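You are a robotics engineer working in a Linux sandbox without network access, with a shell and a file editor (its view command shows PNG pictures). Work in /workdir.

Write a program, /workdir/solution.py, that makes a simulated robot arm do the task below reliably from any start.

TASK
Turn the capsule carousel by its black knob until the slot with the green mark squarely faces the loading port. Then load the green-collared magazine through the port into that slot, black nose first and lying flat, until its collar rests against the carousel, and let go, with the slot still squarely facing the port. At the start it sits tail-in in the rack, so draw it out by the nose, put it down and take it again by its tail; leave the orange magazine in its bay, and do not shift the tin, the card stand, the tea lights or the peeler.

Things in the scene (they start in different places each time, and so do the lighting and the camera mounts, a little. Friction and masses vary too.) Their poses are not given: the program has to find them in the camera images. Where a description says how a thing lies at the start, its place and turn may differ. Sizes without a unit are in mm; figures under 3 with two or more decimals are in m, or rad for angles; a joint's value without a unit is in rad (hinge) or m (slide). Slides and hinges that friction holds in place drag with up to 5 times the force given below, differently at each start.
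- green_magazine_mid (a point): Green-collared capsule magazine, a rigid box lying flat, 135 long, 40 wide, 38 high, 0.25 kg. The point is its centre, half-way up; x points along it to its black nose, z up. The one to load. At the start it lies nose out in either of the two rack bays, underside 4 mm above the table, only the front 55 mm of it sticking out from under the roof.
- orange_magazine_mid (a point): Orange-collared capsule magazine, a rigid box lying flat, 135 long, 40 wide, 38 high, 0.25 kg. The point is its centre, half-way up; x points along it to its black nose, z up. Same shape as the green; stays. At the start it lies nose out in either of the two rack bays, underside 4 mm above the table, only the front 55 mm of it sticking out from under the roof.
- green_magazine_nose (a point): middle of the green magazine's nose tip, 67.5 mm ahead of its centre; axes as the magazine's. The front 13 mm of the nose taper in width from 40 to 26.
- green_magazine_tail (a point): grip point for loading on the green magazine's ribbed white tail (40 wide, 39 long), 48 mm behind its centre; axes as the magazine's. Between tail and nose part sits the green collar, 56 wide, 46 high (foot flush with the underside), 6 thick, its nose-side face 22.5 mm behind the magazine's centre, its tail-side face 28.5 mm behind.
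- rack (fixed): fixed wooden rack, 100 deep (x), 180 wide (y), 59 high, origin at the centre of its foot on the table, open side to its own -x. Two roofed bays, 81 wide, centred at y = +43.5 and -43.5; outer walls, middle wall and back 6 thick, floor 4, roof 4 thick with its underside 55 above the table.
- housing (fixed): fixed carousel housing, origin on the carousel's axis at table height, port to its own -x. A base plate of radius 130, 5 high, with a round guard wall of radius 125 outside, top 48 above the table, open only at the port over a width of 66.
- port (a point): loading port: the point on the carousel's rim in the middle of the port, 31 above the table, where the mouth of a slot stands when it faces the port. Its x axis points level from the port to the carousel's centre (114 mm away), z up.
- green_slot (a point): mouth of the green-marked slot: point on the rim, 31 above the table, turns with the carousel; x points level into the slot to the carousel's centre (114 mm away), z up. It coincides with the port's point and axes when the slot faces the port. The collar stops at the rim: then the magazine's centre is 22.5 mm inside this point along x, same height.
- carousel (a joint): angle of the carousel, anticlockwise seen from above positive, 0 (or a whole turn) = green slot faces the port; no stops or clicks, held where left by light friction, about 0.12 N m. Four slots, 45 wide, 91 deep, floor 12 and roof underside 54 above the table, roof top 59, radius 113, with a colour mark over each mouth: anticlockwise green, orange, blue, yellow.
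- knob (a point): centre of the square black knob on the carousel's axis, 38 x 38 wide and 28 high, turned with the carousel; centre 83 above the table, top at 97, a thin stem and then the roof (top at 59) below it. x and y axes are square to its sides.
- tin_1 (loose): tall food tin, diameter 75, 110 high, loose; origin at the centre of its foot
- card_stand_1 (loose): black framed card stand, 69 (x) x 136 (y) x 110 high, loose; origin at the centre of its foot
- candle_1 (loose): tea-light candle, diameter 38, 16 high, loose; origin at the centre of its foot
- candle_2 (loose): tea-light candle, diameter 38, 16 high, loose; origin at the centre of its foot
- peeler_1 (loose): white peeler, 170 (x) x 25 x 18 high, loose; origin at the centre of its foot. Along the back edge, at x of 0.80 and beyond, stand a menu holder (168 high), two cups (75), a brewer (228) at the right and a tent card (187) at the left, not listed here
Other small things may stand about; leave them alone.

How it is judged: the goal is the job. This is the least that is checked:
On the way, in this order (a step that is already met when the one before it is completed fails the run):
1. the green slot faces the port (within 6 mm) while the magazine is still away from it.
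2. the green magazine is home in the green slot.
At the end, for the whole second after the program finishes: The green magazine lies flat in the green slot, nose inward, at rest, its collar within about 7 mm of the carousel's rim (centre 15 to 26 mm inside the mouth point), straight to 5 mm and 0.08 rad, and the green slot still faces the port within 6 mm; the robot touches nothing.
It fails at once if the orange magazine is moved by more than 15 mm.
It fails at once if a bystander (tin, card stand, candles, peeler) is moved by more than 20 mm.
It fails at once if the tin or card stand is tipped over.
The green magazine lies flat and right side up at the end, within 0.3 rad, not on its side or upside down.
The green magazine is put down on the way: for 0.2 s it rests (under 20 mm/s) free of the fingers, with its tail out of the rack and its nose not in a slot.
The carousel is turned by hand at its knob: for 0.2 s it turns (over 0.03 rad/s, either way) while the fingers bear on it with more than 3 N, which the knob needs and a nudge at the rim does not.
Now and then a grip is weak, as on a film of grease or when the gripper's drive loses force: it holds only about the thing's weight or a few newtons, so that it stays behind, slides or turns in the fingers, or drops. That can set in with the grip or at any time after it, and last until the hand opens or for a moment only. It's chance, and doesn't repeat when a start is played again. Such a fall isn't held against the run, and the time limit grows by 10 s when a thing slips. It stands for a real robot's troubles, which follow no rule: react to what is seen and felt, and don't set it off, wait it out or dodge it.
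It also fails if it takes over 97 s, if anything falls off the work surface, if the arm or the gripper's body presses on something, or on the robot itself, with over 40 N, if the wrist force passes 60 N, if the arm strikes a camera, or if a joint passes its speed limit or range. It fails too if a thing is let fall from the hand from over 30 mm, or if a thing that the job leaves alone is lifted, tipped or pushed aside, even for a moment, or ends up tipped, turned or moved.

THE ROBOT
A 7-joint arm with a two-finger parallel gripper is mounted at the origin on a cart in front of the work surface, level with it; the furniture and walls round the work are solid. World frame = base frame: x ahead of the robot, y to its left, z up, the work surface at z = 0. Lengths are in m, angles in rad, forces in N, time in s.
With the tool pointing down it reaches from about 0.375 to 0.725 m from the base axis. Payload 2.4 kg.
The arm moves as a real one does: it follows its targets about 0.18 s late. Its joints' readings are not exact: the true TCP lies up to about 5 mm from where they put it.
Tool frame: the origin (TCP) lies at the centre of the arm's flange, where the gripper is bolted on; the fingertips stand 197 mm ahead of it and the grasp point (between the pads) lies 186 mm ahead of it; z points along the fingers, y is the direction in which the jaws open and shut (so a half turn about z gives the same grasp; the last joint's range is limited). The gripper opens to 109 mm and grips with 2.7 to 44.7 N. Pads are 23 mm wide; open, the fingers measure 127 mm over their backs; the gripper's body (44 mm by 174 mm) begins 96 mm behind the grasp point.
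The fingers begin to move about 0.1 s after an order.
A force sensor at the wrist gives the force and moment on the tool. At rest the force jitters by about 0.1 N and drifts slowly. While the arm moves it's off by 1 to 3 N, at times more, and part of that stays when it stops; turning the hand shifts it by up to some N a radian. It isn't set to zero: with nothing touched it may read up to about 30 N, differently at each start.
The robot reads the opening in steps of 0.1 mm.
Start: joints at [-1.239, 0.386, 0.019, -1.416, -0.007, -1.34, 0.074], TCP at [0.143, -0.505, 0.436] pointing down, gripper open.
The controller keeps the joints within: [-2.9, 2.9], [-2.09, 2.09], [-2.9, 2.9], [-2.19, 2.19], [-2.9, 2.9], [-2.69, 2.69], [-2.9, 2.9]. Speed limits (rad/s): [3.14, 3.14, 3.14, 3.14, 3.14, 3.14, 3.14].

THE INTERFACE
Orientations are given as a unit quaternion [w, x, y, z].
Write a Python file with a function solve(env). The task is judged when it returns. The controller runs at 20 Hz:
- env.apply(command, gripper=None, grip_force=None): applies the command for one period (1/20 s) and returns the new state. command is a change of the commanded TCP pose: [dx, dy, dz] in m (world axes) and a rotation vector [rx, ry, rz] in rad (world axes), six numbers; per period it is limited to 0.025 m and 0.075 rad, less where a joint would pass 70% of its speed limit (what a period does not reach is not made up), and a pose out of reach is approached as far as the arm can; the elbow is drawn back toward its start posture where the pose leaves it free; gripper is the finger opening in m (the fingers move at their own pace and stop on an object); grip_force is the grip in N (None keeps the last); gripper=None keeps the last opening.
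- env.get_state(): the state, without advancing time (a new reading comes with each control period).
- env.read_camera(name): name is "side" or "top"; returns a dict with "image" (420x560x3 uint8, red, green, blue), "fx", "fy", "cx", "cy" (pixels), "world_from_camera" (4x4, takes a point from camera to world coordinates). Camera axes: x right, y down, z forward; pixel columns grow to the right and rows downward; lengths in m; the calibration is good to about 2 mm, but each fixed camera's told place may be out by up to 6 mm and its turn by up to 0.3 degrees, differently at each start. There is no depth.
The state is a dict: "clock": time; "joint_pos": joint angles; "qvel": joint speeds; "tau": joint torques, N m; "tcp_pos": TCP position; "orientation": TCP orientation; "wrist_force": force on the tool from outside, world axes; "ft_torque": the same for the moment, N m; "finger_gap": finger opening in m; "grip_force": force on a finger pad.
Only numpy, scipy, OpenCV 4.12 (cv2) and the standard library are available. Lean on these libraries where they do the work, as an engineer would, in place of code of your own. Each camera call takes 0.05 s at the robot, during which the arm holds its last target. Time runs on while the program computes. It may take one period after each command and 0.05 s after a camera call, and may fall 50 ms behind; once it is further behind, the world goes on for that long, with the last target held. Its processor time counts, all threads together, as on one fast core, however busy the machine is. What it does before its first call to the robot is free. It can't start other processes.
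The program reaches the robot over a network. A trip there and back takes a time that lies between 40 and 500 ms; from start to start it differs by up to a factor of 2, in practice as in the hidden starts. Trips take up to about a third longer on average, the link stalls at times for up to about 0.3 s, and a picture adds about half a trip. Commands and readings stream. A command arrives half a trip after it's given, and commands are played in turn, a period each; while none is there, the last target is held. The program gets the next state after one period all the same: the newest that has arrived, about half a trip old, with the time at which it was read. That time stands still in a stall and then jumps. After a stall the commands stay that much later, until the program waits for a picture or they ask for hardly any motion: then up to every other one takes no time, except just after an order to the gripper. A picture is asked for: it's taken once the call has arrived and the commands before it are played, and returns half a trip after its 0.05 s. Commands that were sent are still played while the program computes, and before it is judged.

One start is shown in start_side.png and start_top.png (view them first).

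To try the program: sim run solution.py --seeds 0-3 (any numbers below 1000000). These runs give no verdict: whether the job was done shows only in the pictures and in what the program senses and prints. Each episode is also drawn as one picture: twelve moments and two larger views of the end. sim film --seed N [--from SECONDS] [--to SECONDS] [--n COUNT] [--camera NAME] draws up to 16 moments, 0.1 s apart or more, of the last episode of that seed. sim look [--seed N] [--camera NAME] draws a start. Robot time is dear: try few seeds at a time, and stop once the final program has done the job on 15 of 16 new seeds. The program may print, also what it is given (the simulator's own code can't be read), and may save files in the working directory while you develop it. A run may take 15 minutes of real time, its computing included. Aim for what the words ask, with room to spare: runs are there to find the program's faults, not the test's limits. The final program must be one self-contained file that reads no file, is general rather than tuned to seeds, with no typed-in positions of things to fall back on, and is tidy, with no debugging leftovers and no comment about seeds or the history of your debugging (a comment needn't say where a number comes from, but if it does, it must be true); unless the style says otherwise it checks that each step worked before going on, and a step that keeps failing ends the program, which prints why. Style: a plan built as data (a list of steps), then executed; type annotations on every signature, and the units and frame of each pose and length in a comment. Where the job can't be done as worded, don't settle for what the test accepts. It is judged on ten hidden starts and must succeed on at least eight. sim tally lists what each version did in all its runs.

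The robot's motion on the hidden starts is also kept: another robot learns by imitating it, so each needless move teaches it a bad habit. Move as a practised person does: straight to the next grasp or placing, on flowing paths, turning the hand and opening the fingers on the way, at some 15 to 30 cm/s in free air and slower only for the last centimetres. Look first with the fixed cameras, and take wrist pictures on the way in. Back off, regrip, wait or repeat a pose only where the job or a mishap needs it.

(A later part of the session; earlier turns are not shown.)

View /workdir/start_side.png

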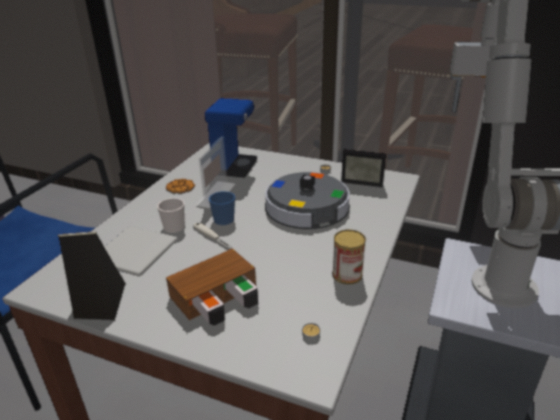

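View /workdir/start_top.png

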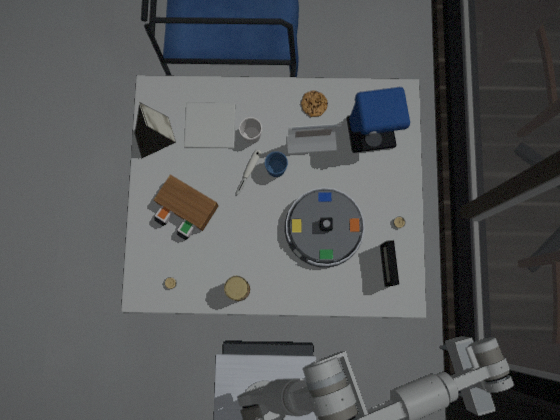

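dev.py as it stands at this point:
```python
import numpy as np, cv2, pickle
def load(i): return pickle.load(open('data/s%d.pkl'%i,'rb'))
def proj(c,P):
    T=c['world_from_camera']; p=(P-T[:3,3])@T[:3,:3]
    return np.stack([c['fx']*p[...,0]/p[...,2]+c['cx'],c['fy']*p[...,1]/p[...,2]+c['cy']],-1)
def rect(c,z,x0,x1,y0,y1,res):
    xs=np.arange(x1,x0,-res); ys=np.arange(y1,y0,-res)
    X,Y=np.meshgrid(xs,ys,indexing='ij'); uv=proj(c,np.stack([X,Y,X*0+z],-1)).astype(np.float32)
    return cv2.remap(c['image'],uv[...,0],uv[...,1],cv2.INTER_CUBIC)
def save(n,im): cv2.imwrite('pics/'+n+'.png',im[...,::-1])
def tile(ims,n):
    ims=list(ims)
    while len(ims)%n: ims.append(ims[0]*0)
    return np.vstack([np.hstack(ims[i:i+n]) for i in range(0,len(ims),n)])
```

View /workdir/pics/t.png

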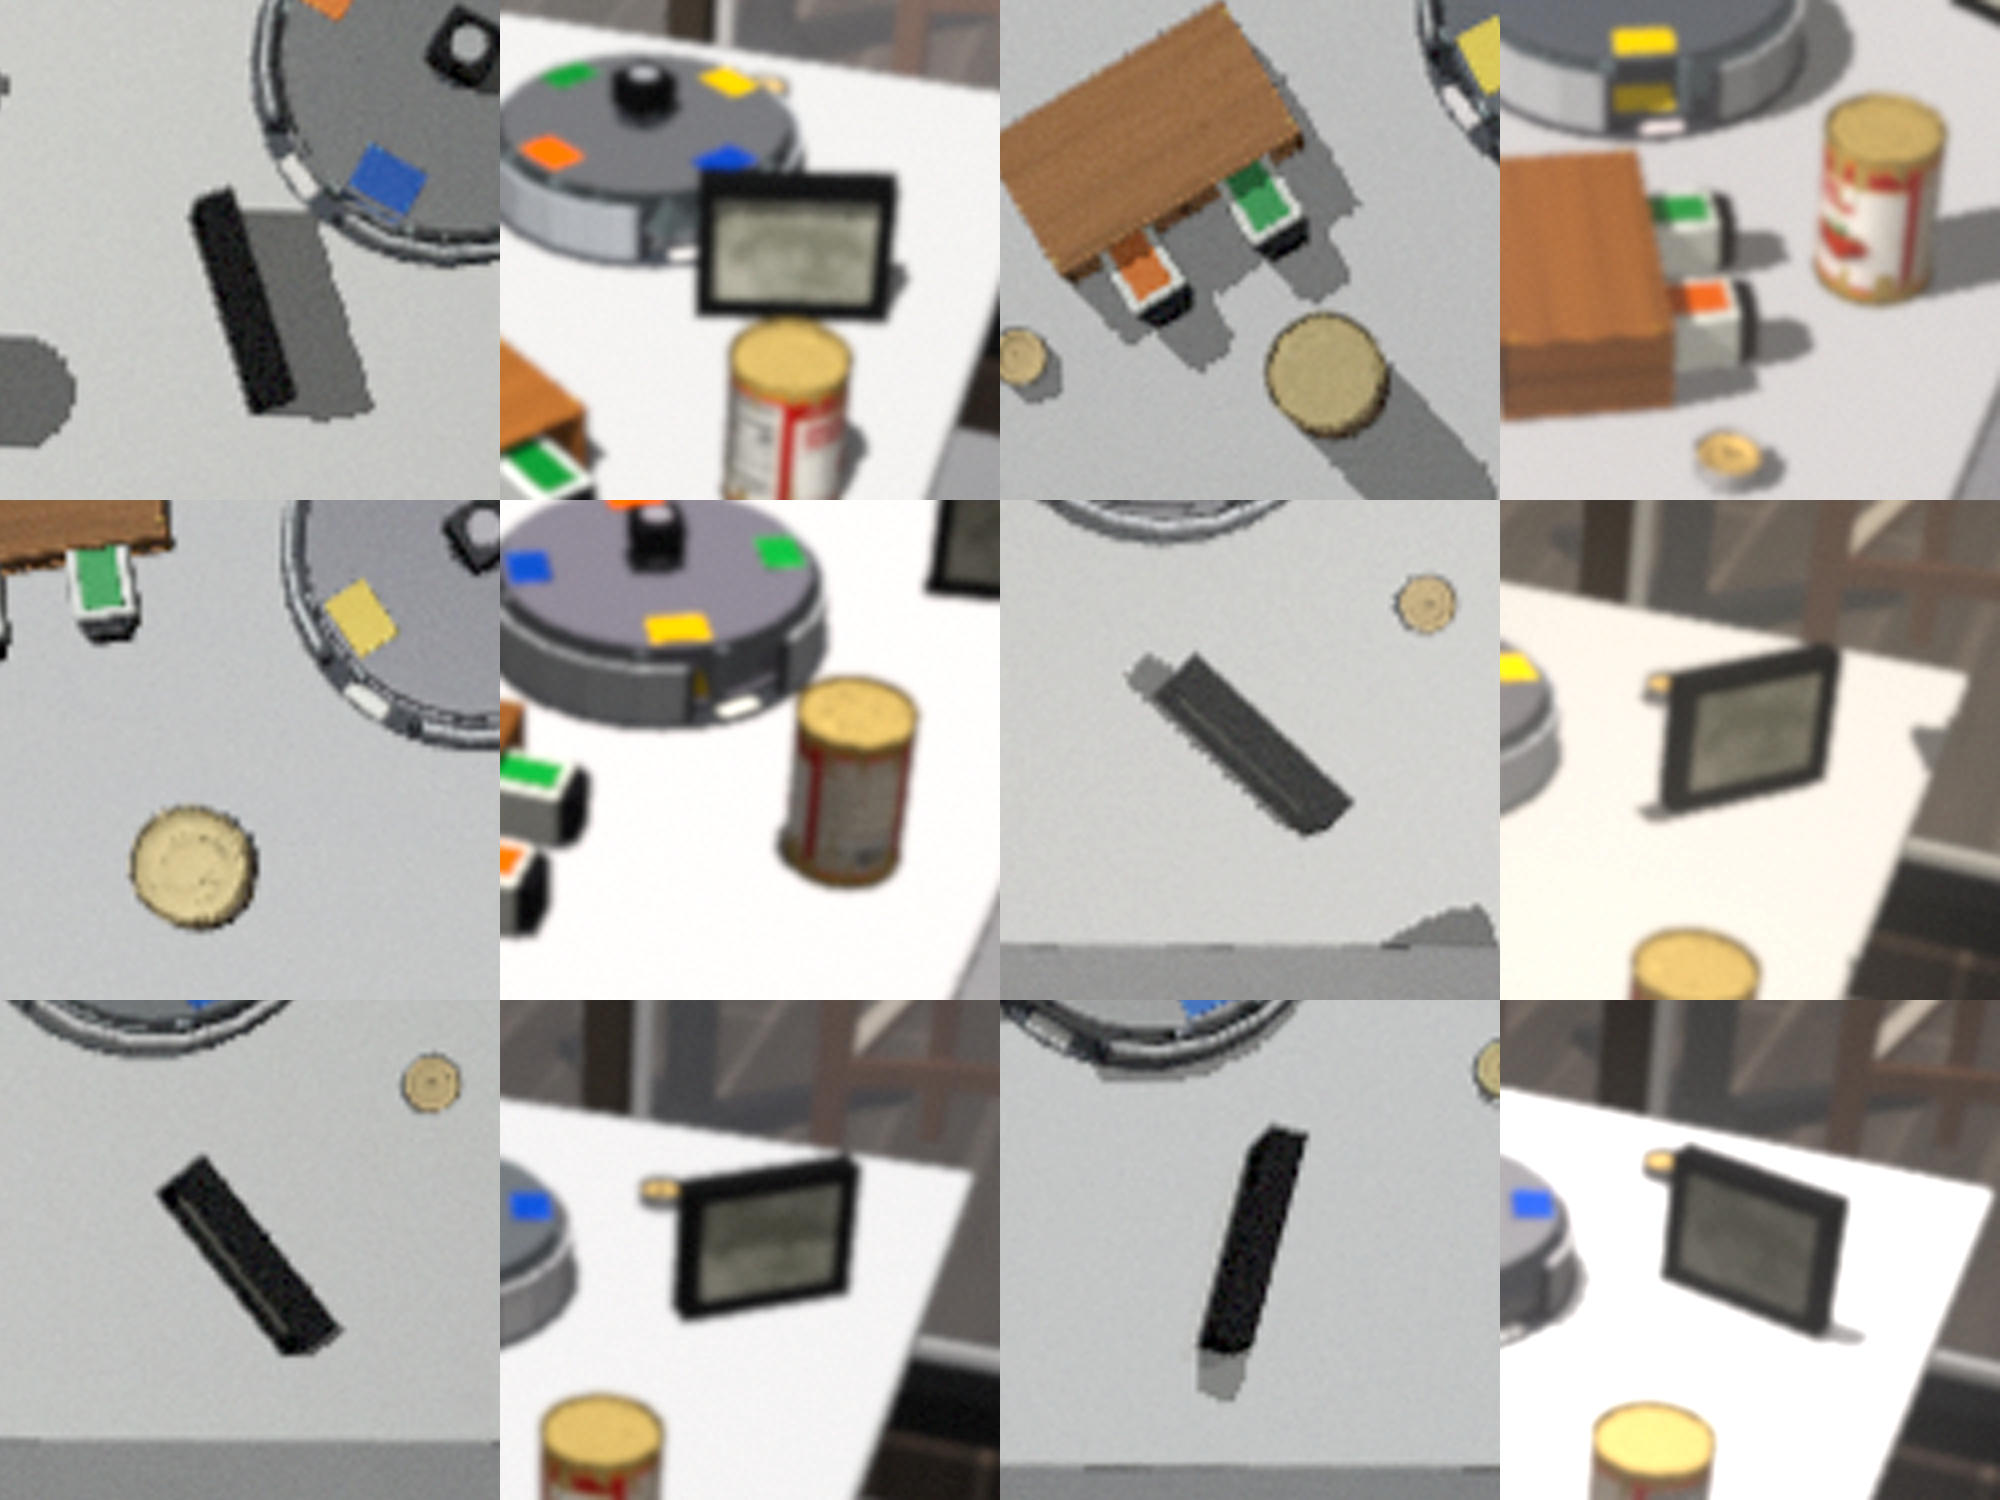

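```bash
cd /workdir; cat > per0.py <<'E'
from dev import *
def hsvmask(im):
    f=im.astype(np.float32); f=f/np.median(f.reshape(-1,3),0)
    mx=f.max(-1); mn=f.min(-1)
    h=cv2.cvtColor(f,cv2.COLOR_RGB2HSV)
    return h,mx-mn
if __name__=='__main__':
  for i in range(16):
    d=load(i)
    for cam in ('top','side'):
        im=rect(d[cam],0.059,0.3,0.82,-0.45,0.45,0.002)
        h,c=hsvmask(im)
        m=((c>0.18)&(h[...,1]>.3)).astype(np.uint8)
        n,lab,st,ce=cv2.connectedComponentsWithStats(m)
        print(i,cam,np.median(im.reshape(-1,3),0),' '.join('(%.0f %.0f A%d h%.0f s%.2f v%.2f)'%(820-2*ce[k,1],450-2*ce[k,0],st[k,4]*4,*np.median(h[lab==k],0)) for k in range(1,n) if st[k,4]>60 and cam=='top'))
E
python3 per0.py
```

```text
0 top [148. 149. 148.] (743 -143 A1288 h134 s0.54 v0.73) (695 -264 A1380 h51 s0.58 v1.08) (603 275 A20256 h26 s0.52 v0.78) (622 -94 A1380 h25 s0.67 v1.13) (574 -215 A1380 h219 s0.71 v0.86) (505 -354 A804 h41 s0.34 v0.93) (412 121 A4228 h44 s0.33 v1.01) (387 329 A832 h41 s0.35 v0.95)
0 side [174. 166. 165.] 
1 top [147. 148. 149.] (613 197 A20100 h28 s0.53 v0.73) (660 -47 A1292 h218 s0.63 v0.89) (634 -175 A1324 h24 s0.66 v1.15) (533 -21 A1272 h48 s0.53 v1.16) (517 -373 A840 h41 s0.34 v0.93) (507 -149 A1216 h135 s0.49 v0.89) (375 87 A4256 h44 s0.32 v1.09) (326 311 A848 h40 s0.36 v0.94)
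1 side [197. 193. 191.] 
2 top [148. 147. 141.] (735 -94 A1360 h24 s0.67 v1.09) (667 -204 A1272 h136 s0.55 v0.78) (625 -26 A1384 h218 s0.70 v0.96) (495 356 A20320 h25 s0.54 v0.76) (556 -136 A1292 h56 s0.53 v1.11) (544 -365 A744 h40 s0.33 v0.95) (403 109 A4224 h44 s0.33 v0.96) (328 349 A792 h40 s0.35 v0.97)
2 side [207. 198. 189.] 
3 top [153. 154. 151.] (653 -299 A1260 h135 s0.55 v0.71) (568 168 A20120 h28 s0.52 v0.82) (620 -173 A1384 h25 s0.69 v1.07) (527 -333 A1360 h49 s0.59 v1.04) (513 -414 A780 h40 s0.33 v0.93) (494 -207 A1360 h220 s0.70 v0.86) (367 91 A4156 h43 s0.33 v0.95) (351 310 A820 h40 s0.35 v0.95)
3 side [184. 181. 179.] 
4 top [152. 155. 156.] (740 -202 A1248 h134 s0.52 v0.85) (704 -77 A1280 h34 s0.64 v0.98) (576 221 A20204 h27 s0.52 v0.89) (615 -238 A1260 h60 s0.55 v1.00) (580 -114 A1312 h215 s0.65 v0.97) (414 68 A344 h50 s0.32 v0.86) (394 306 A312 h51 s0.32 v0.98)
4 side [185. 178. 175.] 
5 top [148. 152. 155.] (749 -116 A1304 h218 s0.66 v0.97) (680 -225 A1308 h34 s0.64 v0.98) (640 -46 A1260 h59 s0.52 v1.00) (573 356 A20260 h27 s0.57 v0.84) (570 -155 A1188 h132 s0.48 v0.95) (508 -383 A568 h50 s0.32 v0.99) (418 68 A244 h53 s0.32 v0.91) (406 272 A720 h52 s0.32 v0.99) (379 89 A864 h48 s0.35 v0.78)
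5 side [226. 221. 217.] 
6 top [136. 137. 138.] (745 -188 A1172 h60 s0.45 v0.99) (667 -84 A1188 h135 s0.44 v0.95) (641 -266 A1280 h219 s0.55 v0.96) (507 349 A20336 h28 s0.48 v0.91) (563 -162 A1208 h39 s0.51 v0.99)
6 side [189. 186. 190.] 
7 top [139. 141. 141.] (813 64 A848 h209 s0.47 v0.82) (749 -150 A1356 h33 s0.65 v0.98) (649 266 A20068 h26 s0.55 v0.73) (683 -38 A1384 h219 s0.70 v0.96) (637 -216 A1296 h136 s0.52 v0.88) (571 -104 A1292 h60 s0.53 v1.01) (542 -356 A772 h42 s0.34 v0.96) (394 119 A1652 h47 s0.33 v0.92) (354 274 A812 h44 s0.35 v0.96)
7 side [227. 224. 223.] 
8 top [153. 157. 162.] (726 -162 A1316 h60 s0.54 v1.00) (681 -40 A1212 h130 s0.51 v0.90) (586 288 A20680 h27 s0.57 v0.86) (603 -206 A1236 h217 s0.64 v0.88) (559 -84 A1308 h38 s0.63 v0.97) (488 -335 A776 h50 s0.34 v0.98) (426 128 A772 h53 s0.34 v0.97) (399 94 A856 h50 s0.35 v0.73) (324 262 A816 h52 s0.34 v0.98)
8 side [216. 210. 197.] 
9 top [153. 153. 151.] (739 -122 A1348 h23 s0.63 v1.10) (725 -251 A1212 h136 s0.50 v0.76) (597 290 A19952 h24 s0.44 v0.81) (610 -108 A1292 h219 s0.58 v0.97) (596 -237 A1272 h55 s0.50 v1.15) (492 -342 A692 h39 s0.31 v0.98) (347 370 A784 h39 s0.32 v0.97) (333 175 A428 h43 s0.30 v1.01) (321 146 A272 h42 s0.30 v1.00)
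9 side [188. 179. 169.] 
10 top [150. 151. 151.] (756 -138 A1180 h135 s0.49 v0.93) (709 -260 A1236 h59 s0.53 v1.00) (635 -91 A1224 h40 s0.54 v0.98) (572 339 A20128 h28 s0.55 v0.77) (588 -213 A1256 h217 s0.61 v0.96) (534 -400 A684 h45 s0.33 v0.96) (386 105 A868 h49 s0.33 v0.80) (404 365 A752 h47 s0.33 v0.96)
10 side [217. 204. 201.] 
11 top [144. 144. 144.] (697 -71 A1460 h219 s0.73 v0.97) (660 -196 A1376 h24 s0.70 v1.04) (513 184 A20172 h28 s0.53 v0.80) (572 -34 A1344 h52 s0.58 v1.16) (535 -159 A1312 h136 s0.55 v0.78) (487 -402 A784 h41 s0.34 v0.95) (370 71 A4156 h44 s0.34 v0.94) (381 266 A828 h41 s0.35 v0.97)
11 side [147. 138. 135.] 
12 top [153. 154. 154.] (710 -62 A1300 h34 s0.62 v0.98) (613 291 A20440 h27 s0.53 v0.75) (624 35 A1356 h216 s0.62 v0.97) (613 -149 A1256 h137 s0.47 v0.92) (544 -372 A696 h42 s0.33 v0.95) (527 -52 A1268 h60 s0.51 v1.01) (406 339 A788 h44 s0.34 v0.95) (355 65 A1000 h46 s0.33 v0.86)
12 side [228. 227. 226.] 
13 top [145. 148. 147.] (759 -102 A1324 h219 s0.59 v0.93) (699 -218 A1336 h25 s0.60 v1.10) (643 -43 A1284 h51 s0.50 v1.12) (556 326 A19920 h26 s0.46 v0.77) (583 -158 A1172 h136 s0.43 v0.84) (550 -366 A520 h40 s0.31 v0.96) (447 136 A2712 h43 s0.31 v1.04) (365 314 A784 h40 s0.33 v0.97)
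13 side [217. 212. 212.] 
14 top [153. 152. 150.] (753 -152 A1308 h135 s0.53 v0.84) (674 -255 A1324 h48 s0.58 v1.11) (650 -73 A1376 h25 s0.67 v1.05) (511 238 A20276 h27 s0.52 v0.75) (571 -176 A1392 h218 s0.69 v0.95) (544 -319 A792 h41 s0.33 v0.97) (373 131 A4360 h44 s0.33 v0.97) (328 336 A828 h41 s0.34 v0.99)
14 side [181. 169. 163.] 
15 top [150. 152. 152.] (727 -188 A1148 h134 s0.44 v0.89) (714 -59 A1200 h37 s0.49 v0.99) (569 195 A19812 h26 s0.45 v0.92) (598 -201 A1116 h60 s0.39 v1.00) (585 -72 A1184 h213 s0.50 v0.97)
15 side [195. 189. 189.]
```

```bash
cd /workdir; mkdir -p log; cat > exp1.py <<'E'
import numpy as np, pickle
from scipy.spatial.transform import Rotation as R
def solve(env):
    L=[];P={}
    s=env.get_state()
    q=s['orientation']; cur={'p':s['tcp_pos'].copy(),'R':R.from_quat(q,scalar_first=True)}
    def rot(yaw): return R.from_euler('z',yaw)*R.from_euler('x',np.pi)
    def step(p,r,g=None,f=None,tag=''):
        st=env.apply(np.r_[p-cur['p'],(r*cur['R'].inv()).as_rotvec()],g,f); cur['p']=p;cur['R']=r
        L.append((tag,p.copy(),r.as_quat(),st)); return st
    def move(p,yaw,T,g=None,f=None,tag=''):
        p=np.array(p)+[0,0,.186]; p0=cur['p'];r0=cur['R']; dv=(rot(yaw)*r0.inv()).as_rotvec(); n=int(T*20)
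        for i in range(1,n+1):
            u=i/n;u=u**3*(10-15*u+6*u*u); step(p0+(p-p0)*u,R.from_rotvec(dv*u)*r0,g,f,tag)
    def wait(T,g=None,f=None,tag=''):
        for i in range(int(T*20)): st=step(cur['p'],cur['R'],g,f,tag)
        print(tag,round(st['clock'],2),'err',np.round((st['tcp_pos']-cur['p'])*1e3,2),np.round((R.from_quat(st['orientation'],scalar_first=True)*cur['R'].inv()).as_rotvec(),4),'F',np.round(st['wrist_force'],2),'M',np.round(st['ft_torque'],3),'gap',st['finger_gap'],st['grip_force'],'q',np.round(st['joint_pos'],2))
    def pic(n): P[n]={c:env.read_camera(c) for c in('top','side')}; P[n]['state']=env.get_state()
    c=[.6585,-.179]; y=np.radians(23-90)
    wait(.3,tag='start')
    move(c+[.13],y,3,.08,tag='go'); wait(.8,tag='hover'); pic('hover')
    move(c+[.083],y,1,tag='down'); wait(.6,tag='low'); pic('low')
    wait(2,0.,5.,tag='close5'); wait(1,0,15.,tag='close15'); wait(1,0,30.,tag='close30'); pic('closed')
    wait(1,0.08,tag='open')
    move(c+[.16],y,1,tag='up')
    # free spot, fingers square to and along the side camera
    move([.55,.03,.13],0.35,2.,.04,tag='go2'); move([.55,.03,.03],0.35,1.2,tag='go2'); wait(.6,tag='a'); pic('a')
    move([.55,.03,.03],-1.22,1.8,tag='go3'); wait(.6,tag='b'); pic('b')
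    wait(1.,.075,tag='c'); pic('c')
    wait(.8,.04,tag='c')
    # table touch
    move([.55,.03,.018],-1.22,.6,tag='t'); wait(.5,tag='t0'); f0=L[-1][3]['wrist_force'][2]
    for i in range(80):
        st=step(cur['p']-[0,0,.0002],cur['R'],tag='touch')
        if st['wrist_force'][2]-f0>5: break
    wait(.8,tag='touched'); print(cur['p'])
    move([.55,.03,.05],-1.22,.6,tag='t')
    pickle.dump((L,P),open('log/e1.pkl','wb'))
E
sim run exp1.py --seeds 0
```

```text
seed 0: ran (29.17 s)
  peaks (forces smoothed over 0.04 s; joint_speed as a share of its limit): {'wrist_N': 24.46, 'joint_speed': 0.4}
  printed:
    start 0.26 err [0.   0.01 0.02] [-0. -0.  0.] F [  6.    11.85 -19.56] M [ 0.394 -0.017  0.113] gap 0.108875 0.0 q [-1.24  0.39  0.02 -1.42 -0.01 -1.34  0.08]
    hover 4.06 err [-0.35 -0.44  1.22] [-0.0026  0.002   0.0006] F [  4.62  12.07 -19.6 ] M [0.4  0.04 0.11] gap 0.08 0.0 q [-0.29  0.78  0.17 -1.06 -0.12 -1.31  1.03]
    low 6.03 err [-0.44 -0.35  1.14] [-0.0025  0.0023  0.0008] F [  4.99  12.02 -19.59] M [0.388 0.027 0.108] gap 0.08 0.0 q [-0.27  0.82  0.13 -1.12 -0.1  -1.21  1.02]
    close5 8.39 err [-1.49 -1.16  0.93] [-0.002   0.0065  0.0019] F [ -0.27  13.04 -17.37] M [0.696 0.998 0.18 ] gap 0.038 5.004237815737724 q [-0.27  0.82  0.11 -1.12 -0.09 -1.21  1.01]
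    close15 9.39 err [-1.52 -1.21  0.93] [-0.0018  0.0064  0.0019] F [ -0.53  13.45 -17.32] M [0.745 0.978 0.195] gap 0.038 15.00266119837761 q [-0.26  0.82  0.1  -1.12 -0.08 -1.21  1.  ]
    close30 10.39 err [-1.53 -1.24  0.93] [-0.0016  0.0064  0.0019] F [ -0.49  13.32 -17.59] M [0.787 0.952 0.207] gap 0.037875 30.000329911708832 q [-0.26  0.82  0.1  -1.12 -0.08 -1.21  1.  ]
    open 11.79 err [-0.15 -0.4   1.41] [-0.0027  0.0012  0.0006] F [  4.93  11.93 -20.21] M [0.39  0.032 0.112] gap 0.08 0.0 q [-0.26  0.83  0.1  -1.11 -0.08 -1.21  1.  ]
    a 16.59 err [-0.99 -0.53  0.81] [-0.0023 -0.0008  0.0007] F [ -4.55   3.95 -19.82] M [-0.039  0.143  0.037] gap 0.04 0.0 q [ 0.02  0.63  0.15 -1.68 -0.12 -0.83 -0.13]
    b 19.4 err [ 0.05 -0.21  0.74] [-0.0028  0.0019  0.0335] F [  4.8   11.64 -19.96] M [0.391 0.02  0.109] gap 0.04 0.0 q [ 0.25  0.7  -0.2  -1.6   0.17 -0.86  1.17]
    c 20.77 err [-0.33 -0.4   1.21] [-0.0025  0.0021  0.0337] F [  5.11  12.14 -19.5 ] M [0.391 0.014 0.107] gap 0.075 0.0 q [ 0.21  0.68 -0.14 -1.62  0.12 -0.85  1.21]
    c 21.93 err [-0.33 -0.4   1.21] [-0.0025  0.0021  0.0337] F [  5.07  12.23 -19.58] M [0.399 0.015 0.104] gap 0.04 0.0 q [ 0.19  0.68 -0.11 -1.62  0.09 -0.85  1.23]
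    t0 23.02 err [-0.34 -0.39  1.17] [-0.0025  0.0023  0.0337] F [  5.01  12.1  -19.5 ] M [0.393 0.013 0.104] gap 0.04 0.0 q [ 0.17  0.69 -0.07 -1.64  0.06 -0.82  1.25]
    touched 26.92 err [-0.29 -0.3   3.68] [-0.0029  0.0023  0.0337] F [ 0.62 12.65 -1.77] M [0.586 1.093 0.097] gap 0.04 8.867410019156523 q [ 0.13  0.69 -0.02 -1.66  0.02 -0.79  1.29]
    [0.55   0.03   0.1908]
seed 0 drawn, picture: /workdir/pics/film_17_0.png
1 run
```

```bash
cd /workdir; python3 -c "
from dev import *
L,P=pickle.load(open('log/e1.pkl','rb'))
ims=[]
for n in ('hover','closed','a','b','c'):
  for c in ('top','side'):
    s=P[n]['state']; uv=proj(P[n][c],s['tcp_pos']-[0,0,.13]).astype(int)
    ims.append(cv2.resize(P[n][c]['image'][uv[1]-80:uv[1]+80,uv[0]-80:uv[0]+80],(480,480),interpolation=cv2.INTER_CUBIC))
save('t',np.clip(tile(ims,4)*1.2,0,255).astype(np.uint8))
np.set_printoptions(precision=2,suppress=True,linewidth=200)
for i,(t,p,q,s) in enumerate(L):
  if t in('close5','touch') or (t=='go' and i%4==0): print(t,i,round(s['clock'],2),(s['tcp_pos']-p)*1e3,s['wrist_force'],s['ft_torque'],round(s['finger_gap']*1e3,1),round(s['grip_force'],1))
"
```

View /workdir/pics/t.png

View /workdir/pics/film_17_0.png

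```text
go 8 0.4 [-0.6  -0.37  0.15] [  6.11  11.79 -19.53] [ 0.4  -0.01  0.12] 108.9 0.0
go 12 0.61 [-6.8  -4.25  1.72] [  6.07  11.76 -19.45] [ 0.4  -0.01  0.11] 91.8 0.0
go 16 0.81 [-19.47 -12.5    5.5 ] [  5.36  11.44 -19.67] [ 0.38 -0.    0.11] 80.2 0.0
go 20 1.01 [-35.77 -22.62   9.26] [  6.09  11.89 -20.02] [0.4  0.01 0.11] 80.0 0.0
go 24 1.21 [-51.63 -33.12  13.09] [  6.42  12.53 -20.02] [0.39 0.01 0.11] 80.0 0.0
go 28 1.41 [-66.18 -42.69  16.57] [  5.36  12.73 -20.24] [0.4  0.01 0.11] 80.0 0.0
go 32 1.61 [-77.21 -49.53  20.04] [  5.58  13.23 -18.94] [0.38 0.01 0.11] 80.0 0.0
go 36 1.81 [-83.51 -52.98  22.8 ] [  5.07  12.43 -20.26] [0.39 0.   0.11] 80.0 0.0
go 40 2.01 [-84.46 -52.58  21.67] [  6.12  11.13 -19.53] [0.39 0.01 0.11] 80.0 0.0
go 44 2.21 [-78.67 -48.99  20.55] [  3.3   11.65 -19.55] [0.4  0.02 0.11] 80.0 0.0
go 48 2.41 [-66.41 -40.43  18.17] [  6.09  11.88 -20.09] [0.4  0.02 0.11] 80.0 0.0
go 52 2.6 [-53.34 -30.91  15.2 ] [  4.69  11.11 -19.91] [0.4  0.01 0.11] 80.0 0.0
go 56 2.81 [-34.87 -18.39  10.81] [  5.44  11.99 -20.1 ] [0.39 0.01 0.12] 80.0 0.0
go 60 3.01 [-18.93  -7.71   6.98] [  4.08  11.04 -19.55] [0.41 0.01 0.11] 80.0 0.0
go 64 3.21 [-6.53 -1.2   3.65] [  4.74  11.57 -19.86] [0.39 0.01 0.1 ] 80.0 0.0
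close5 114 6.44 [-0.61 -0.29  0.84] [  4.88  12.09 -19.85] [0.39 0.02 0.11] 80.0 0.0
close5 115 6.49 [-0.61 -0.3   0.84] [  5.07  11.99 -19.9 ] [0.39 0.02 0.11] 80.0 0.0
close5 116 6.54 [-0.62 -0.3   0.84] [  4.94  12.06 -19.72] [0.4  0.03 0.11] 80.0 0.0
close5 117 6.59 [-0.62 -0.3   0.83] [  4.99  12.09 -19.88] [0.39 0.02 0.12] 79.8 0.0
close5 118 6.64 [-0.64 -0.3   0.81] [  5.08  11.86 -19.63] [0.4  0.02 0.11] 76.0 0.0
close5 119 6.69 [-0.66 -0.3   0.78] [  5.04  12.03 -19.66] [0.4  0.01 0.11] 69.9 0.0
close5 120 6.74 [-0.67 -0.3   0.8 ] [  4.9   12.13 -19.78] [0.4  0.03 0.11] 62.9 0.0
close5 121 6.79 [-0.62 -0.3   0.87] [  4.97  12.   -19.8 ] [0.39 0.02 0.12] 55.8 0.0
close5 122 6.84 [-0.55 -0.33  0.95] [  4.89  12.06 -19.78] [0.39 0.02 0.11] 48.4 0.0
close5 123 6.89 [-0.61 -0.38  1.02] [  6.05  11.61 -21.39] [0.19 0.43 0.11] 41.1 2.5
close5 124 6.94 [-1.42 -1.19  0.96] [  0.76  13.4  -19.05] [0.58 0.89 0.1 ] 38.0 5.0
close5 125 6.99 [-1.55 -1.58  0.93] [  1.72  14.69 -16.43] [0.94 0.72 0.15] 38.0 5.0
close5 126 7.03 [-1.47 -1.31  0.94] [  0.56  12.23 -17.81] [0.55 0.85 0.12] 38.0 5.0
close5 127 7.09 [-1.48 -1.26  0.94] [ -0.28  13.18 -18.07] [0.67 0.94 0.15] 38.0 5.0
close5 128 7.14 [-1.49 -1.28  0.94] [ -0.35  13.61 -17.43] [0.8  1.03 0.17] 38.0 5.0
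close5 129 7.19 [-1.47 -1.18  0.94] [ -0.39  13.2  -17.32] [0.7  1.03 0.15] 38.0 5.0
close5 130 7.24 [-1.48 -1.16  0.94] [ -0.2   13.3  -17.52] [0.7  1.01 0.17] 38.0 5.0
close5 131 7.29 [-1.49 -1.16  0.93] [ -0.37  13.48 -17.44] [0.71 1.01 0.17] 38.0 5.0
close5 132 7.34 [-1.5  -1.15  0.93] [ -0.11  13.03 -17.32] [0.69 0.99 0.18] 38.0 5.0
close5 133 7.39 [-1.49 -1.14  0.93] [ -0.24  13.13 -17.3 ] [0.7  1.   0.17] 38.0 5.0
close5 134 7.44 [-1.5  -1.15  0.93] [ -0.34  13.2  -17.43] [0.7  0.99 0.18] 38.0 5.0
close5 135 7.49 [-1.49 -1.16  0.94] [ -0.22  13.22 -17.37] [0.7  1.   0.18] 38.0 5.0
close5 136 7.54 [-1.49 -1.14  0.93] [ -0.11  13.58 -17.27] [0.7  1.   0.17] 38.0 5.0
close5 137 7.59 [-1.49 -1.15  0.94] [ -0.19  13.17 -17.39] [0.7  1.   0.18] 38.0 5.0
close5 138 7.64 [-1.49 -1.15  0.93] [ -0.09  13.27 -17.32] [0.7  1.   0.18] 38.0 5.0
close5 139 7.69 [-1.49 -1.15  0.93] [  0.11  13.36 -17.41] [0.7  0.99 0.18] 38.0 5.0
close5 140 7.74 [-1.5  -1.15  0.94] [ -0.2   13.2  -17.32] [0.7  1.   0.18] 38.0 5.0
close5 141 7.79 [-1.49 -1.15  0.93] [ -0.13  13.21 -17.56] [0.69 1.   0.18] 38.0 5.0
close5 142 7.84 [-1.49 -1.15  0.93] [ -0.12  13.15 -17.34] [0.68 1.   0.18] 38.0 5.0
close5 143 7.89 [-1.49 -1.15  0.93] [ -0.08  13.13 -17.38] [0.7  1.   0.18] 38.0 5.0
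close5 144 7.94 [-1.49 -1.15  0.93] [ -0.17  13.33 -17.34] [0.69 1.   0.18] 38.0 5.0
close5 145 7.99 [-1.5  -1.15  0.93] [ -0.18  13.07 -17.44] [0.7  1.   0.18] 38.0 5.0
close5 146 8.04 [-1.49 -1.15  0.93] [ -0.33  13.32 -17.41] [0.7  1.   0.18] 38.0 5.0
close5 147 8.09 [-1.49 -1.16  0.93] [ -0.19  13.32 -17.33] [0.7  0.99 0.18] 38.0 5.0
close5 148 8.14 [-1.5  -1.15  0.93] [ -0.16  13.18 -17.18] [0.69 1.   0.18] 38.0 5.0
close5 149 8.19 [-1.49 -1.15  0.93] [ -0.1   13.25 -17.18] [0.7  1.   0.18] 38.0 5.0
close5 150 8.24 [-1.5  -1.16  0.93] [ -0.23  13.22 -17.23] [0.7  1.   0.19] 38.0 5.0
close5 151 8.29 [-1.49 -1.15  0.93] [ -0.17  13.28 -17.51] [0.7  1.   0.18] 38.0 5.0
close5 152 8.34 [-1.5  -1.15  0.93] [ -0.28  13.34 -17.19] [0.69 1.   0.18] 38.0 5.0
close5 153 8.39 [-1.49 -1.16  0.93] [ -0.27  13.04 -17.37] [0.7  1.   0.18] 38.0 5.0
touch 416 23.07 [-0.34 -0.39  1.23] [  5.14  11.72 -19.31] [0.39 0.02 0.11] 40.0 0.0
touch 417 23.12 [-0.34 -0.39  1.32] [  5.14  11.96 -19.55] [0.38 0.02 0.11] 40.0 0.0
touch 418 23.18 [-0.35 -0.39  1.36] [  4.83  12.   -19.58] [0.4  0.02 0.1 ] 40.0 0.0
touch 419 23.23 [-0.35 -0.39  1.43] [  4.76  12.28 -19.54] [0.39 0.02 0.12] 40.0 0.0
touch 420 23.27 [-0.35 -0.39  1.48] [  4.97  12.15 -19.72] [0.39 0.02 0.11] 40.0 0.0
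touch 421 23.32 [-0.35 -0.39  1.53] [  4.86  12.06 -19.58] [0.4  0.01 0.12] 40.0 0.0
touch 422 23.38 [-0.35 -0.39  1.57] [  5.    12.18 -19.68] [0.4  0.02 0.11] 40.0 0.0
touch 423 23.43 [-0.35 -0.39  1.62] [  5.23  12.01 -19.49] [0.4  0.02 0.12] 40.0 0.0
touch 424 23.48 [-0.35 -0.4   1.67] [  5.05  11.77 -19.59] [0.4  0.02 0.11] 40.0 0.0
touch 425 23.52 [-0.35 -0.39  1.71] [  5.    12.2  -19.52] [0.39 0.02 0.11] 40.0 0.0
touch 426 23.57 [-0.35 -0.39  1.76] [  5.13  12.03 -19.5 ] [0.39 0.02 0.11] 40.0 0.0
touch 427 23.62 [-0.35 -0.39  1.81] [  5.21  11.8  -19.68] [0.39 0.01 0.1 ] 40.0 0.0
touch 428 23.68 [-0.34 -0.39  1.86] [  4.67  11.72 -19.42] [0.39 0.02 0.1 ] 40.0 0.0
touch 429 23.73 [-0.34 -0.39  1.92] [  4.9   11.82 -19.44] [0.38 0.02 0.11] 40.0 0.0
touch 430 23.77 [-0.34 -0.39  1.98] [  5.02  12.02 -19.37] [0.39 0.03 0.11] 40.0 0.0
touch 431 23.82 [-0.34 -0.39  2.03] [  5.32  11.96 -19.38] [0.39 0.02 0.11] 40.0 0.0
touch 432 23.88 [-0.33 -0.39  2.1 ] [  5.02  11.89 -19.01] [0.39 0.02 0.11] 40.0 0.0
touch 433 23.93 [-0.33 -0.39  2.16] [  5.12  11.72 -19.77] [0.38 0.02 0.11] 40.0 0.0
touch 434 23.98 [-0.33 -0.39  2.23] [  4.97  11.72 -19.73] [0.4  0.03 0.11] 40.0 0.0
touch 435 24.02 [-0.32 -0.39  2.3 ] [  4.94  12.12 -19.76] [0.38 0.01 0.11] 40.0 0.0
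touch 436 24.06 [-0.32 -0.39  2.41] [  4.98  11.9  -19.92] [0.39 0.02 0.11] 40.0 0.0
touch 437 24.06 [-0.32 -0.39  2.61] [  4.98  11.9  -19.92] [0.39 0.02 0.11] 40.0 0.0
touch 438 24.06 [-0.32 -0.39  2.81] [  4.98  11.9  -19.92] [0.39 0.02 0.11] 40.0 0.0
touch 439 24.06 [-0.32 -0.39  3.01] [  4.98  11.9  -19.92] [0.39 0.02 0.11] 40.0 0.0
touch 440 24.06 [-0.32 -0.39  3.21] [  4.98  11.9  -19.92] [0.39 0.02 0.11] 40.0 0.0
touch 441 24.32 [-0.31 -0.4   2.89] [  5.21  11.82 -19.47] [0.39 0.02 0.11] 40.0 0.0
touch 442 24.38 [-0.31 -0.39  3.07] [  5.06  11.87 -19.77] [0.39 0.01 0.11] 40.0 0.0
touch 443 24.43 [-0.3  -0.39  3.24] [  5.23  11.77 -19.49] [0.38 0.01 0.11] 40.0 0.0
touch 444 24.48 [-0.3  -0.38  3.41] [  4.95  11.8  -19.63] [0.38 0.02 0.1 ] 40.0 0.0
touch 445 24.52 [-0.3  -0.37  3.54] [  5.06  11.75 -19.53] [0.39 0.02 0.11] 40.0 0.0
touch 446 24.57 [-0.3  -0.37  3.65] [  5.19  11.87 -19.71] [0.39 0.01 0.1 ] 40.0 0.0
touch 447 24.62 [-0.3  -0.37  3.75] [  5.36  11.87 -19.48] [0.39 0.02 0.12] 40.0 0.0
touch 448 24.68 [-0.3  -0.37  3.85] [  5.28  11.97 -19.46] [0.39 0.02 0.11] 40.0 0.0
touch 449 24.73 [-0.28 -0.38  3.84] [  4.48  12.1  -19.58] [0.39 0.03 0.12] 40.0 0.0
touch 450 24.77 [-0.3  -0.38  3.75] [  4.69  12.03 -19.48] [0.39 0.02 0.11] 40.0 0.0
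touch 451 24.82 [-0.31 -0.38  3.65] [  4.96  12.12 -19.89] [0.39 0.03 0.1 ] 40.0 0.0
touch 452 24.88 [-0.31 -0.39  3.55] [  4.85  12.12 -19.58] [0.39 0.02 0.11] 40.0 0.0
touch 453 24.93 [-0.32 -0.39  3.46] [  4.81  12.11 -19.65] [0.39 0.02 0.11] 40.0 0.0
touch 454 24.98 [-0.32 -0.39  3.39] [  5.09  11.8  -19.64] [0.39 0.02 0.11] 40.0 0.0
touch 455 25.02 [-0.32 -0.39  3.34] [  5.17  11.87 -19.82] [0.4  0.02 0.12] 40.0 0.0
touch 456 25.07 [-0.33 -0.39  3.29] [  5.12  11.84 -19.64] [0.4  0.02 0.11] 40.0 0.0
touch 457 25.12 [-0.32 -0.39  3.26] [  4.97  11.82 -19.66] [0.39 0.02 0.12] 40.0 0.0
touch 458 25.18 [-0.33 -0.39  3.24] [  4.93  11.79 -19.64] [0.39 0.02 0.11] 40.0 0.0
touch 459 25.23 [-0.32 -0.39  3.22] [  5.18  11.81 -19.71] [0.4  0.02 0.12] 40.0 0.0
touch 460 25.27 [-0.33 -0.39  3.21] [  4.95  11.9  -19.5 ] [0.4  0.02 0.11] 40.0 0.0
touch 461 25.32 [-0.32 -0.39  3.2 ] [  4.82  12.13 -19.56] [0.4  0.02 0.12] 40.0 0.0
touch 462 25.38 [-0.33 -0.39  3.2 ] [  4.99  11.93 -19.56] [0.39 0.02 0.11] 40.0 0.0
touch 463 25.42 [-0.33 -0.39  3.23] [  5.13  12.13 -19.64] [0.39 0.02 0.11] 40.0 0.0
touch 464 25.48 [-0.33 -0.39  3.19] [  5.22  12.15 -19.77] [0.39 0.02 0.11] 40.0 0.0
touch 465 25.52 [-0.33 -0.39  3.19] [  5.19  11.9  -19.72] [0.39 0.03 0.11] 40.0 0.0
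touch 466 25.57 [-0.32 -0.39  3.19] [  5.07  11.92 -19.49] [0.39 0.02 0.1 ] 40.0 0.0
touch 467 25.62 [-0.33 -0.39  3.19] [  4.98  11.71 -19.46] [0.39 0.02 0.1 ] 40.0 0.0
touch 468 25.68 [-0.33 -0.39  3.19] [  4.96  11.98 -19.44] [0.39 0.01 0.12] 40.0 0.0
touch 469 25.73 [-0.33 -0.39  3.19] [  4.79  11.88 -19.2 ] [0.4  0.02 0.1 ] 40.0 0.0
touch 470 25.77 [-0.33 -0.39  3.19] [  5.03  12.16 -19.26] [0.39 0.01 0.11] 40.0 0.0
touch 471 25.82 [-0.33 -0.39  3.19] [  4.81  11.87 -19.49] [0.4  0.02 0.12] 40.0 0.0
touch 472 25.88 [-0.33 -0.38  3.19] [  4.9   12.14 -19.2 ] [0.39 0.02 0.11] 40.0 0.0
touch 473 25.93 [-0.32 -0.39  3.19] [  5.02  11.84 -19.25] [0.38 0.01 0.12] 40.0 0.0
touch 474 25.97 [-0.33 -0.39  3.23] [  4.83  11.89 -19.12] [0.38 0.02 0.11] 40.0 0.0
touch 475 26.02 [-0.33 -0.39  3.19] [  4.79  12.01 -19.27] [0.4  0.02 0.11] 40.0 0.0
touch 476 26.07 [-0.33 -0.39  3.19] [  5.13  11.85 -19.24] [0.4  0.02 0.11] 40.0 0.0
touch 477 26.12 [-0.32 -0.39  3.19] [  5.2   11.86 -19.28] [0.39 0.02 0.11] 40.0 0.0
touch 478 26.18 [-0.32 -0.39  3.24] [  5.14  12.08 -18.18] [0.42 0.06 0.1 ] 40.0 0.7
touch 479 26.23 [-0.3  -0.38  3.42] [  4.67  12.07 -17.09] [0.41 0.16 0.11] 40.0 1.1
touch 480 26.27 [-0.31 -0.36  3.6 ] [  4.18  11.8  -15.64] [0.41 0.24 0.1 ] 40.0 1.9
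touch 481 26.32 [-0.32 -0.34  3.79] [  3.78  11.97 -14.12] [0.42 0.33 0.11] 40.0 2.7
```

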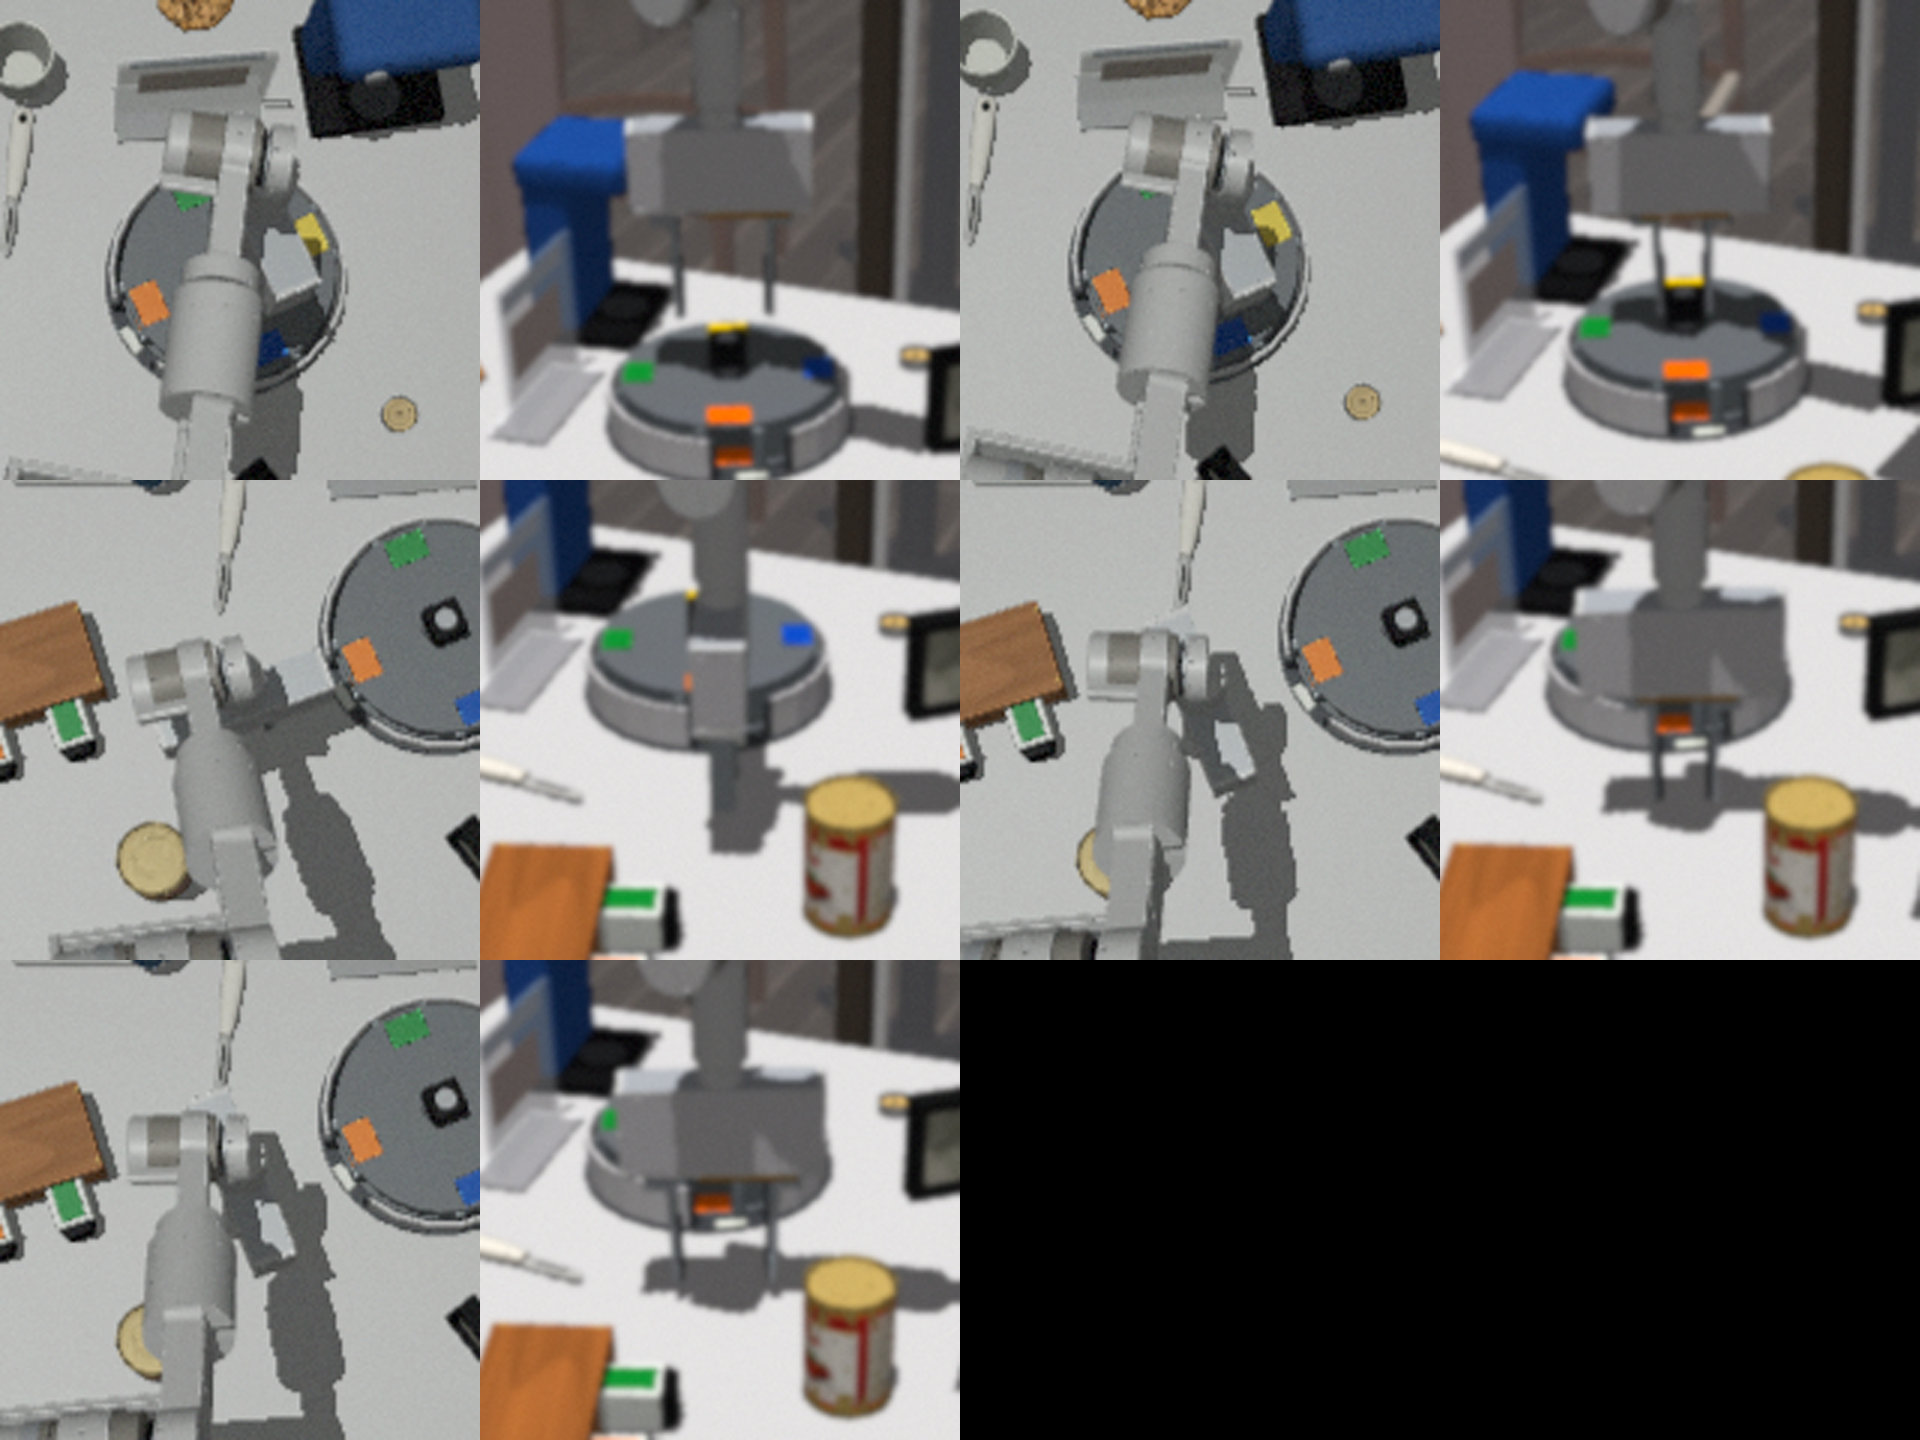

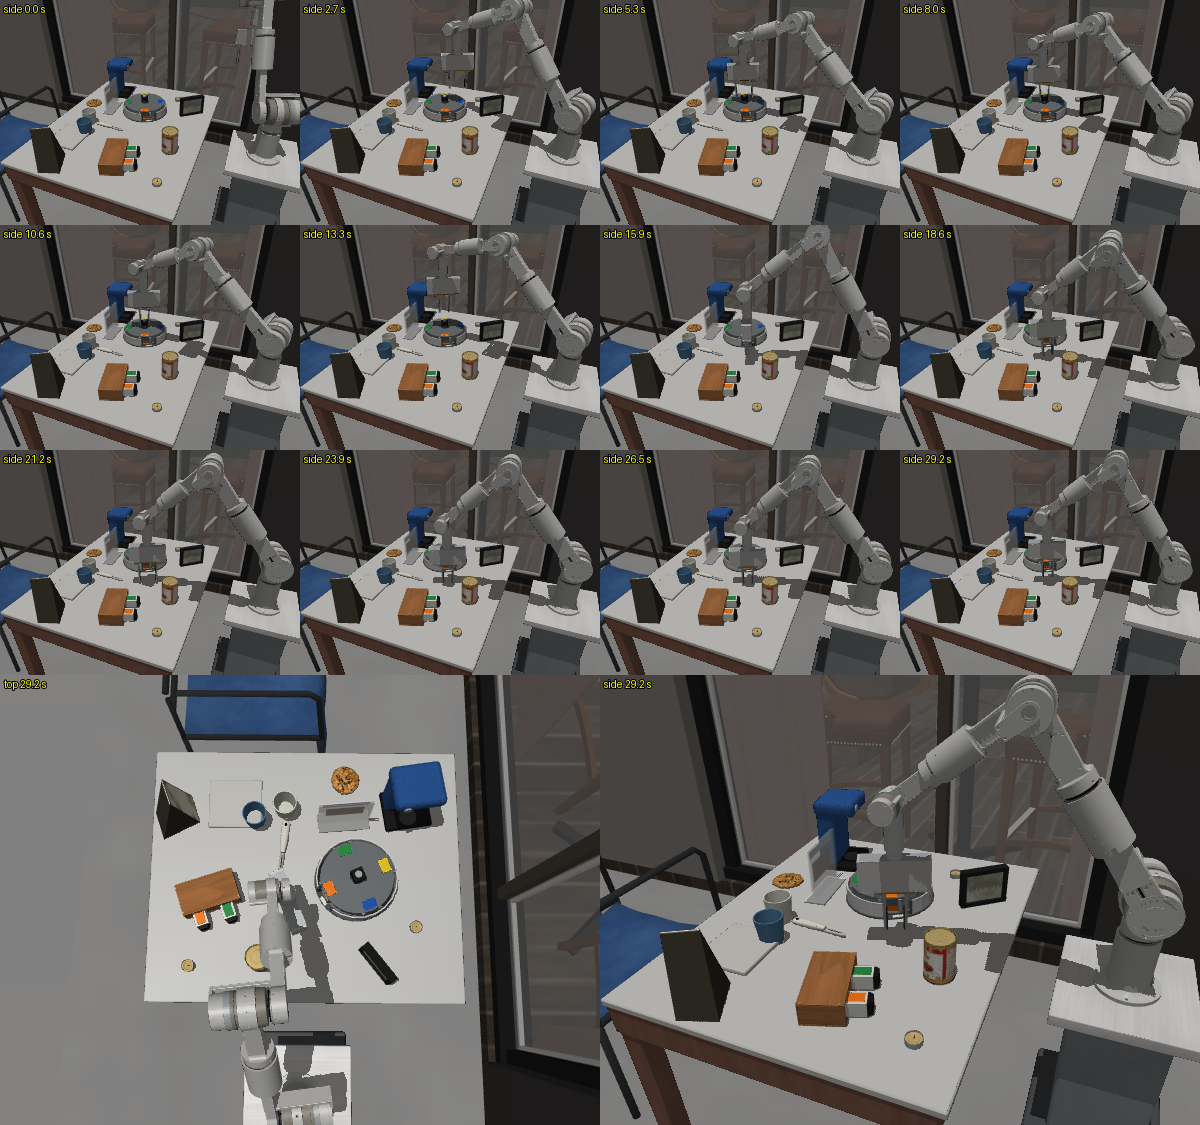

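```bash
cd /workdir; mkdir -p looks; time (for s in $(seq 100 199); do f=$(sim look --seed $s --camera top | sed 's/picture: //'); mv $f looks/t$s.png; done); ls looks | wc -l; python3 -c "
import cv2;print(cv2.imread('looks/t100.png').shape)"
```

```bash
cd /workdir; cat > kin.py <<'E'
from dev import *
from scipy.spatial.transform import Rotation as R
from scipy.optimize import least_squares
import itertools
L,P=pickle.load(open('log/e1.pkl','rb'))
Q=np.array([l[3]['joint_pos'] for l in L])[::4];X=np.array([l[3]['tcp_pos'] for l in L])[::4];O=R.from_quat([l[3]['orientation'] for l in L][::4],scalar_first=True)
best=[]
for sg in itertools.product((1,-1),repeat=7):
    r=R.identity(len(Q));Rs=[]
    for j,a in enumerate('zyzyzyz'):
        r=r*R.from_euler(a,sg[j]*Q[:,j]);Rs.append(r)
    d=r.inv()*O; best.append(((d*d.mean().inv()).magnitude().mean(),sg,d.mean().as_rotvec(),Rs))
best.sort(key=lambda b:b[0]);print([b[:3] for b in best[:3]])
Rs=best[0][3]
A=np.concatenate([np.tile(np.eye(3)[:,2:],(len(Q),1,1))]+[Rs[k].as_matrix()[:,:,c] for k,c in((1,[0,2]),(3,[0,2]),(5,[0,2]))],2).reshape(-1,7)
w=np.linalg.lstsq(A,X.ravel(),rcond=None)[0];print(w.round(4),np.abs(A@w-X.ravel()).max())
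for z in(.21,.3):
  for r in(.33,.35,.375,.4):
    zz=z+w[6]-w[0];D=np.hypot(r,zz);print(z,r,np.arccos((D*D-w[2]**2-w[4]**2)/2/w[2]/w[4]))
E
python3 kin.py
```

```text
100
(420, 560, 3)

real	4m16.281s
user	0m3.640s
sys	0m0.975s
```

```text
[(np.float64(2.9391244772394596e-16), (1, 1, 1, -1, 1, -1, 1), array([ 2.76760684e-17, -3.48786850e-16,  3.14159265e+00])), (np.float64(0.0039044820779882234), (1, -1, 1, 1, 1, 1, 1), array([-0.00380218, -0.00938265,  3.14157634])), (np.float64(0.16291702431426983), (1, -1, 1, 1, -1, 1, 1), array([0.04346565, 0.08352745, 3.12736539]))]
[ 6.9651 -0.0164  0.5384  0.0169  0.3565  0.0102  6.9325] 0.06990424479424406
0.21 0.33 2.3753475891422973
0.21 0.35 2.325530214870525
0.21 0.375 2.2625433723757964
0.21 0.4 2.1986590491690357
0.3 0.33 2.2347414761726183
0.3 0.35 2.1905123410675986
0.3 0.375 2.133639305984107
0.3 0.4 2.0750174027026684
```

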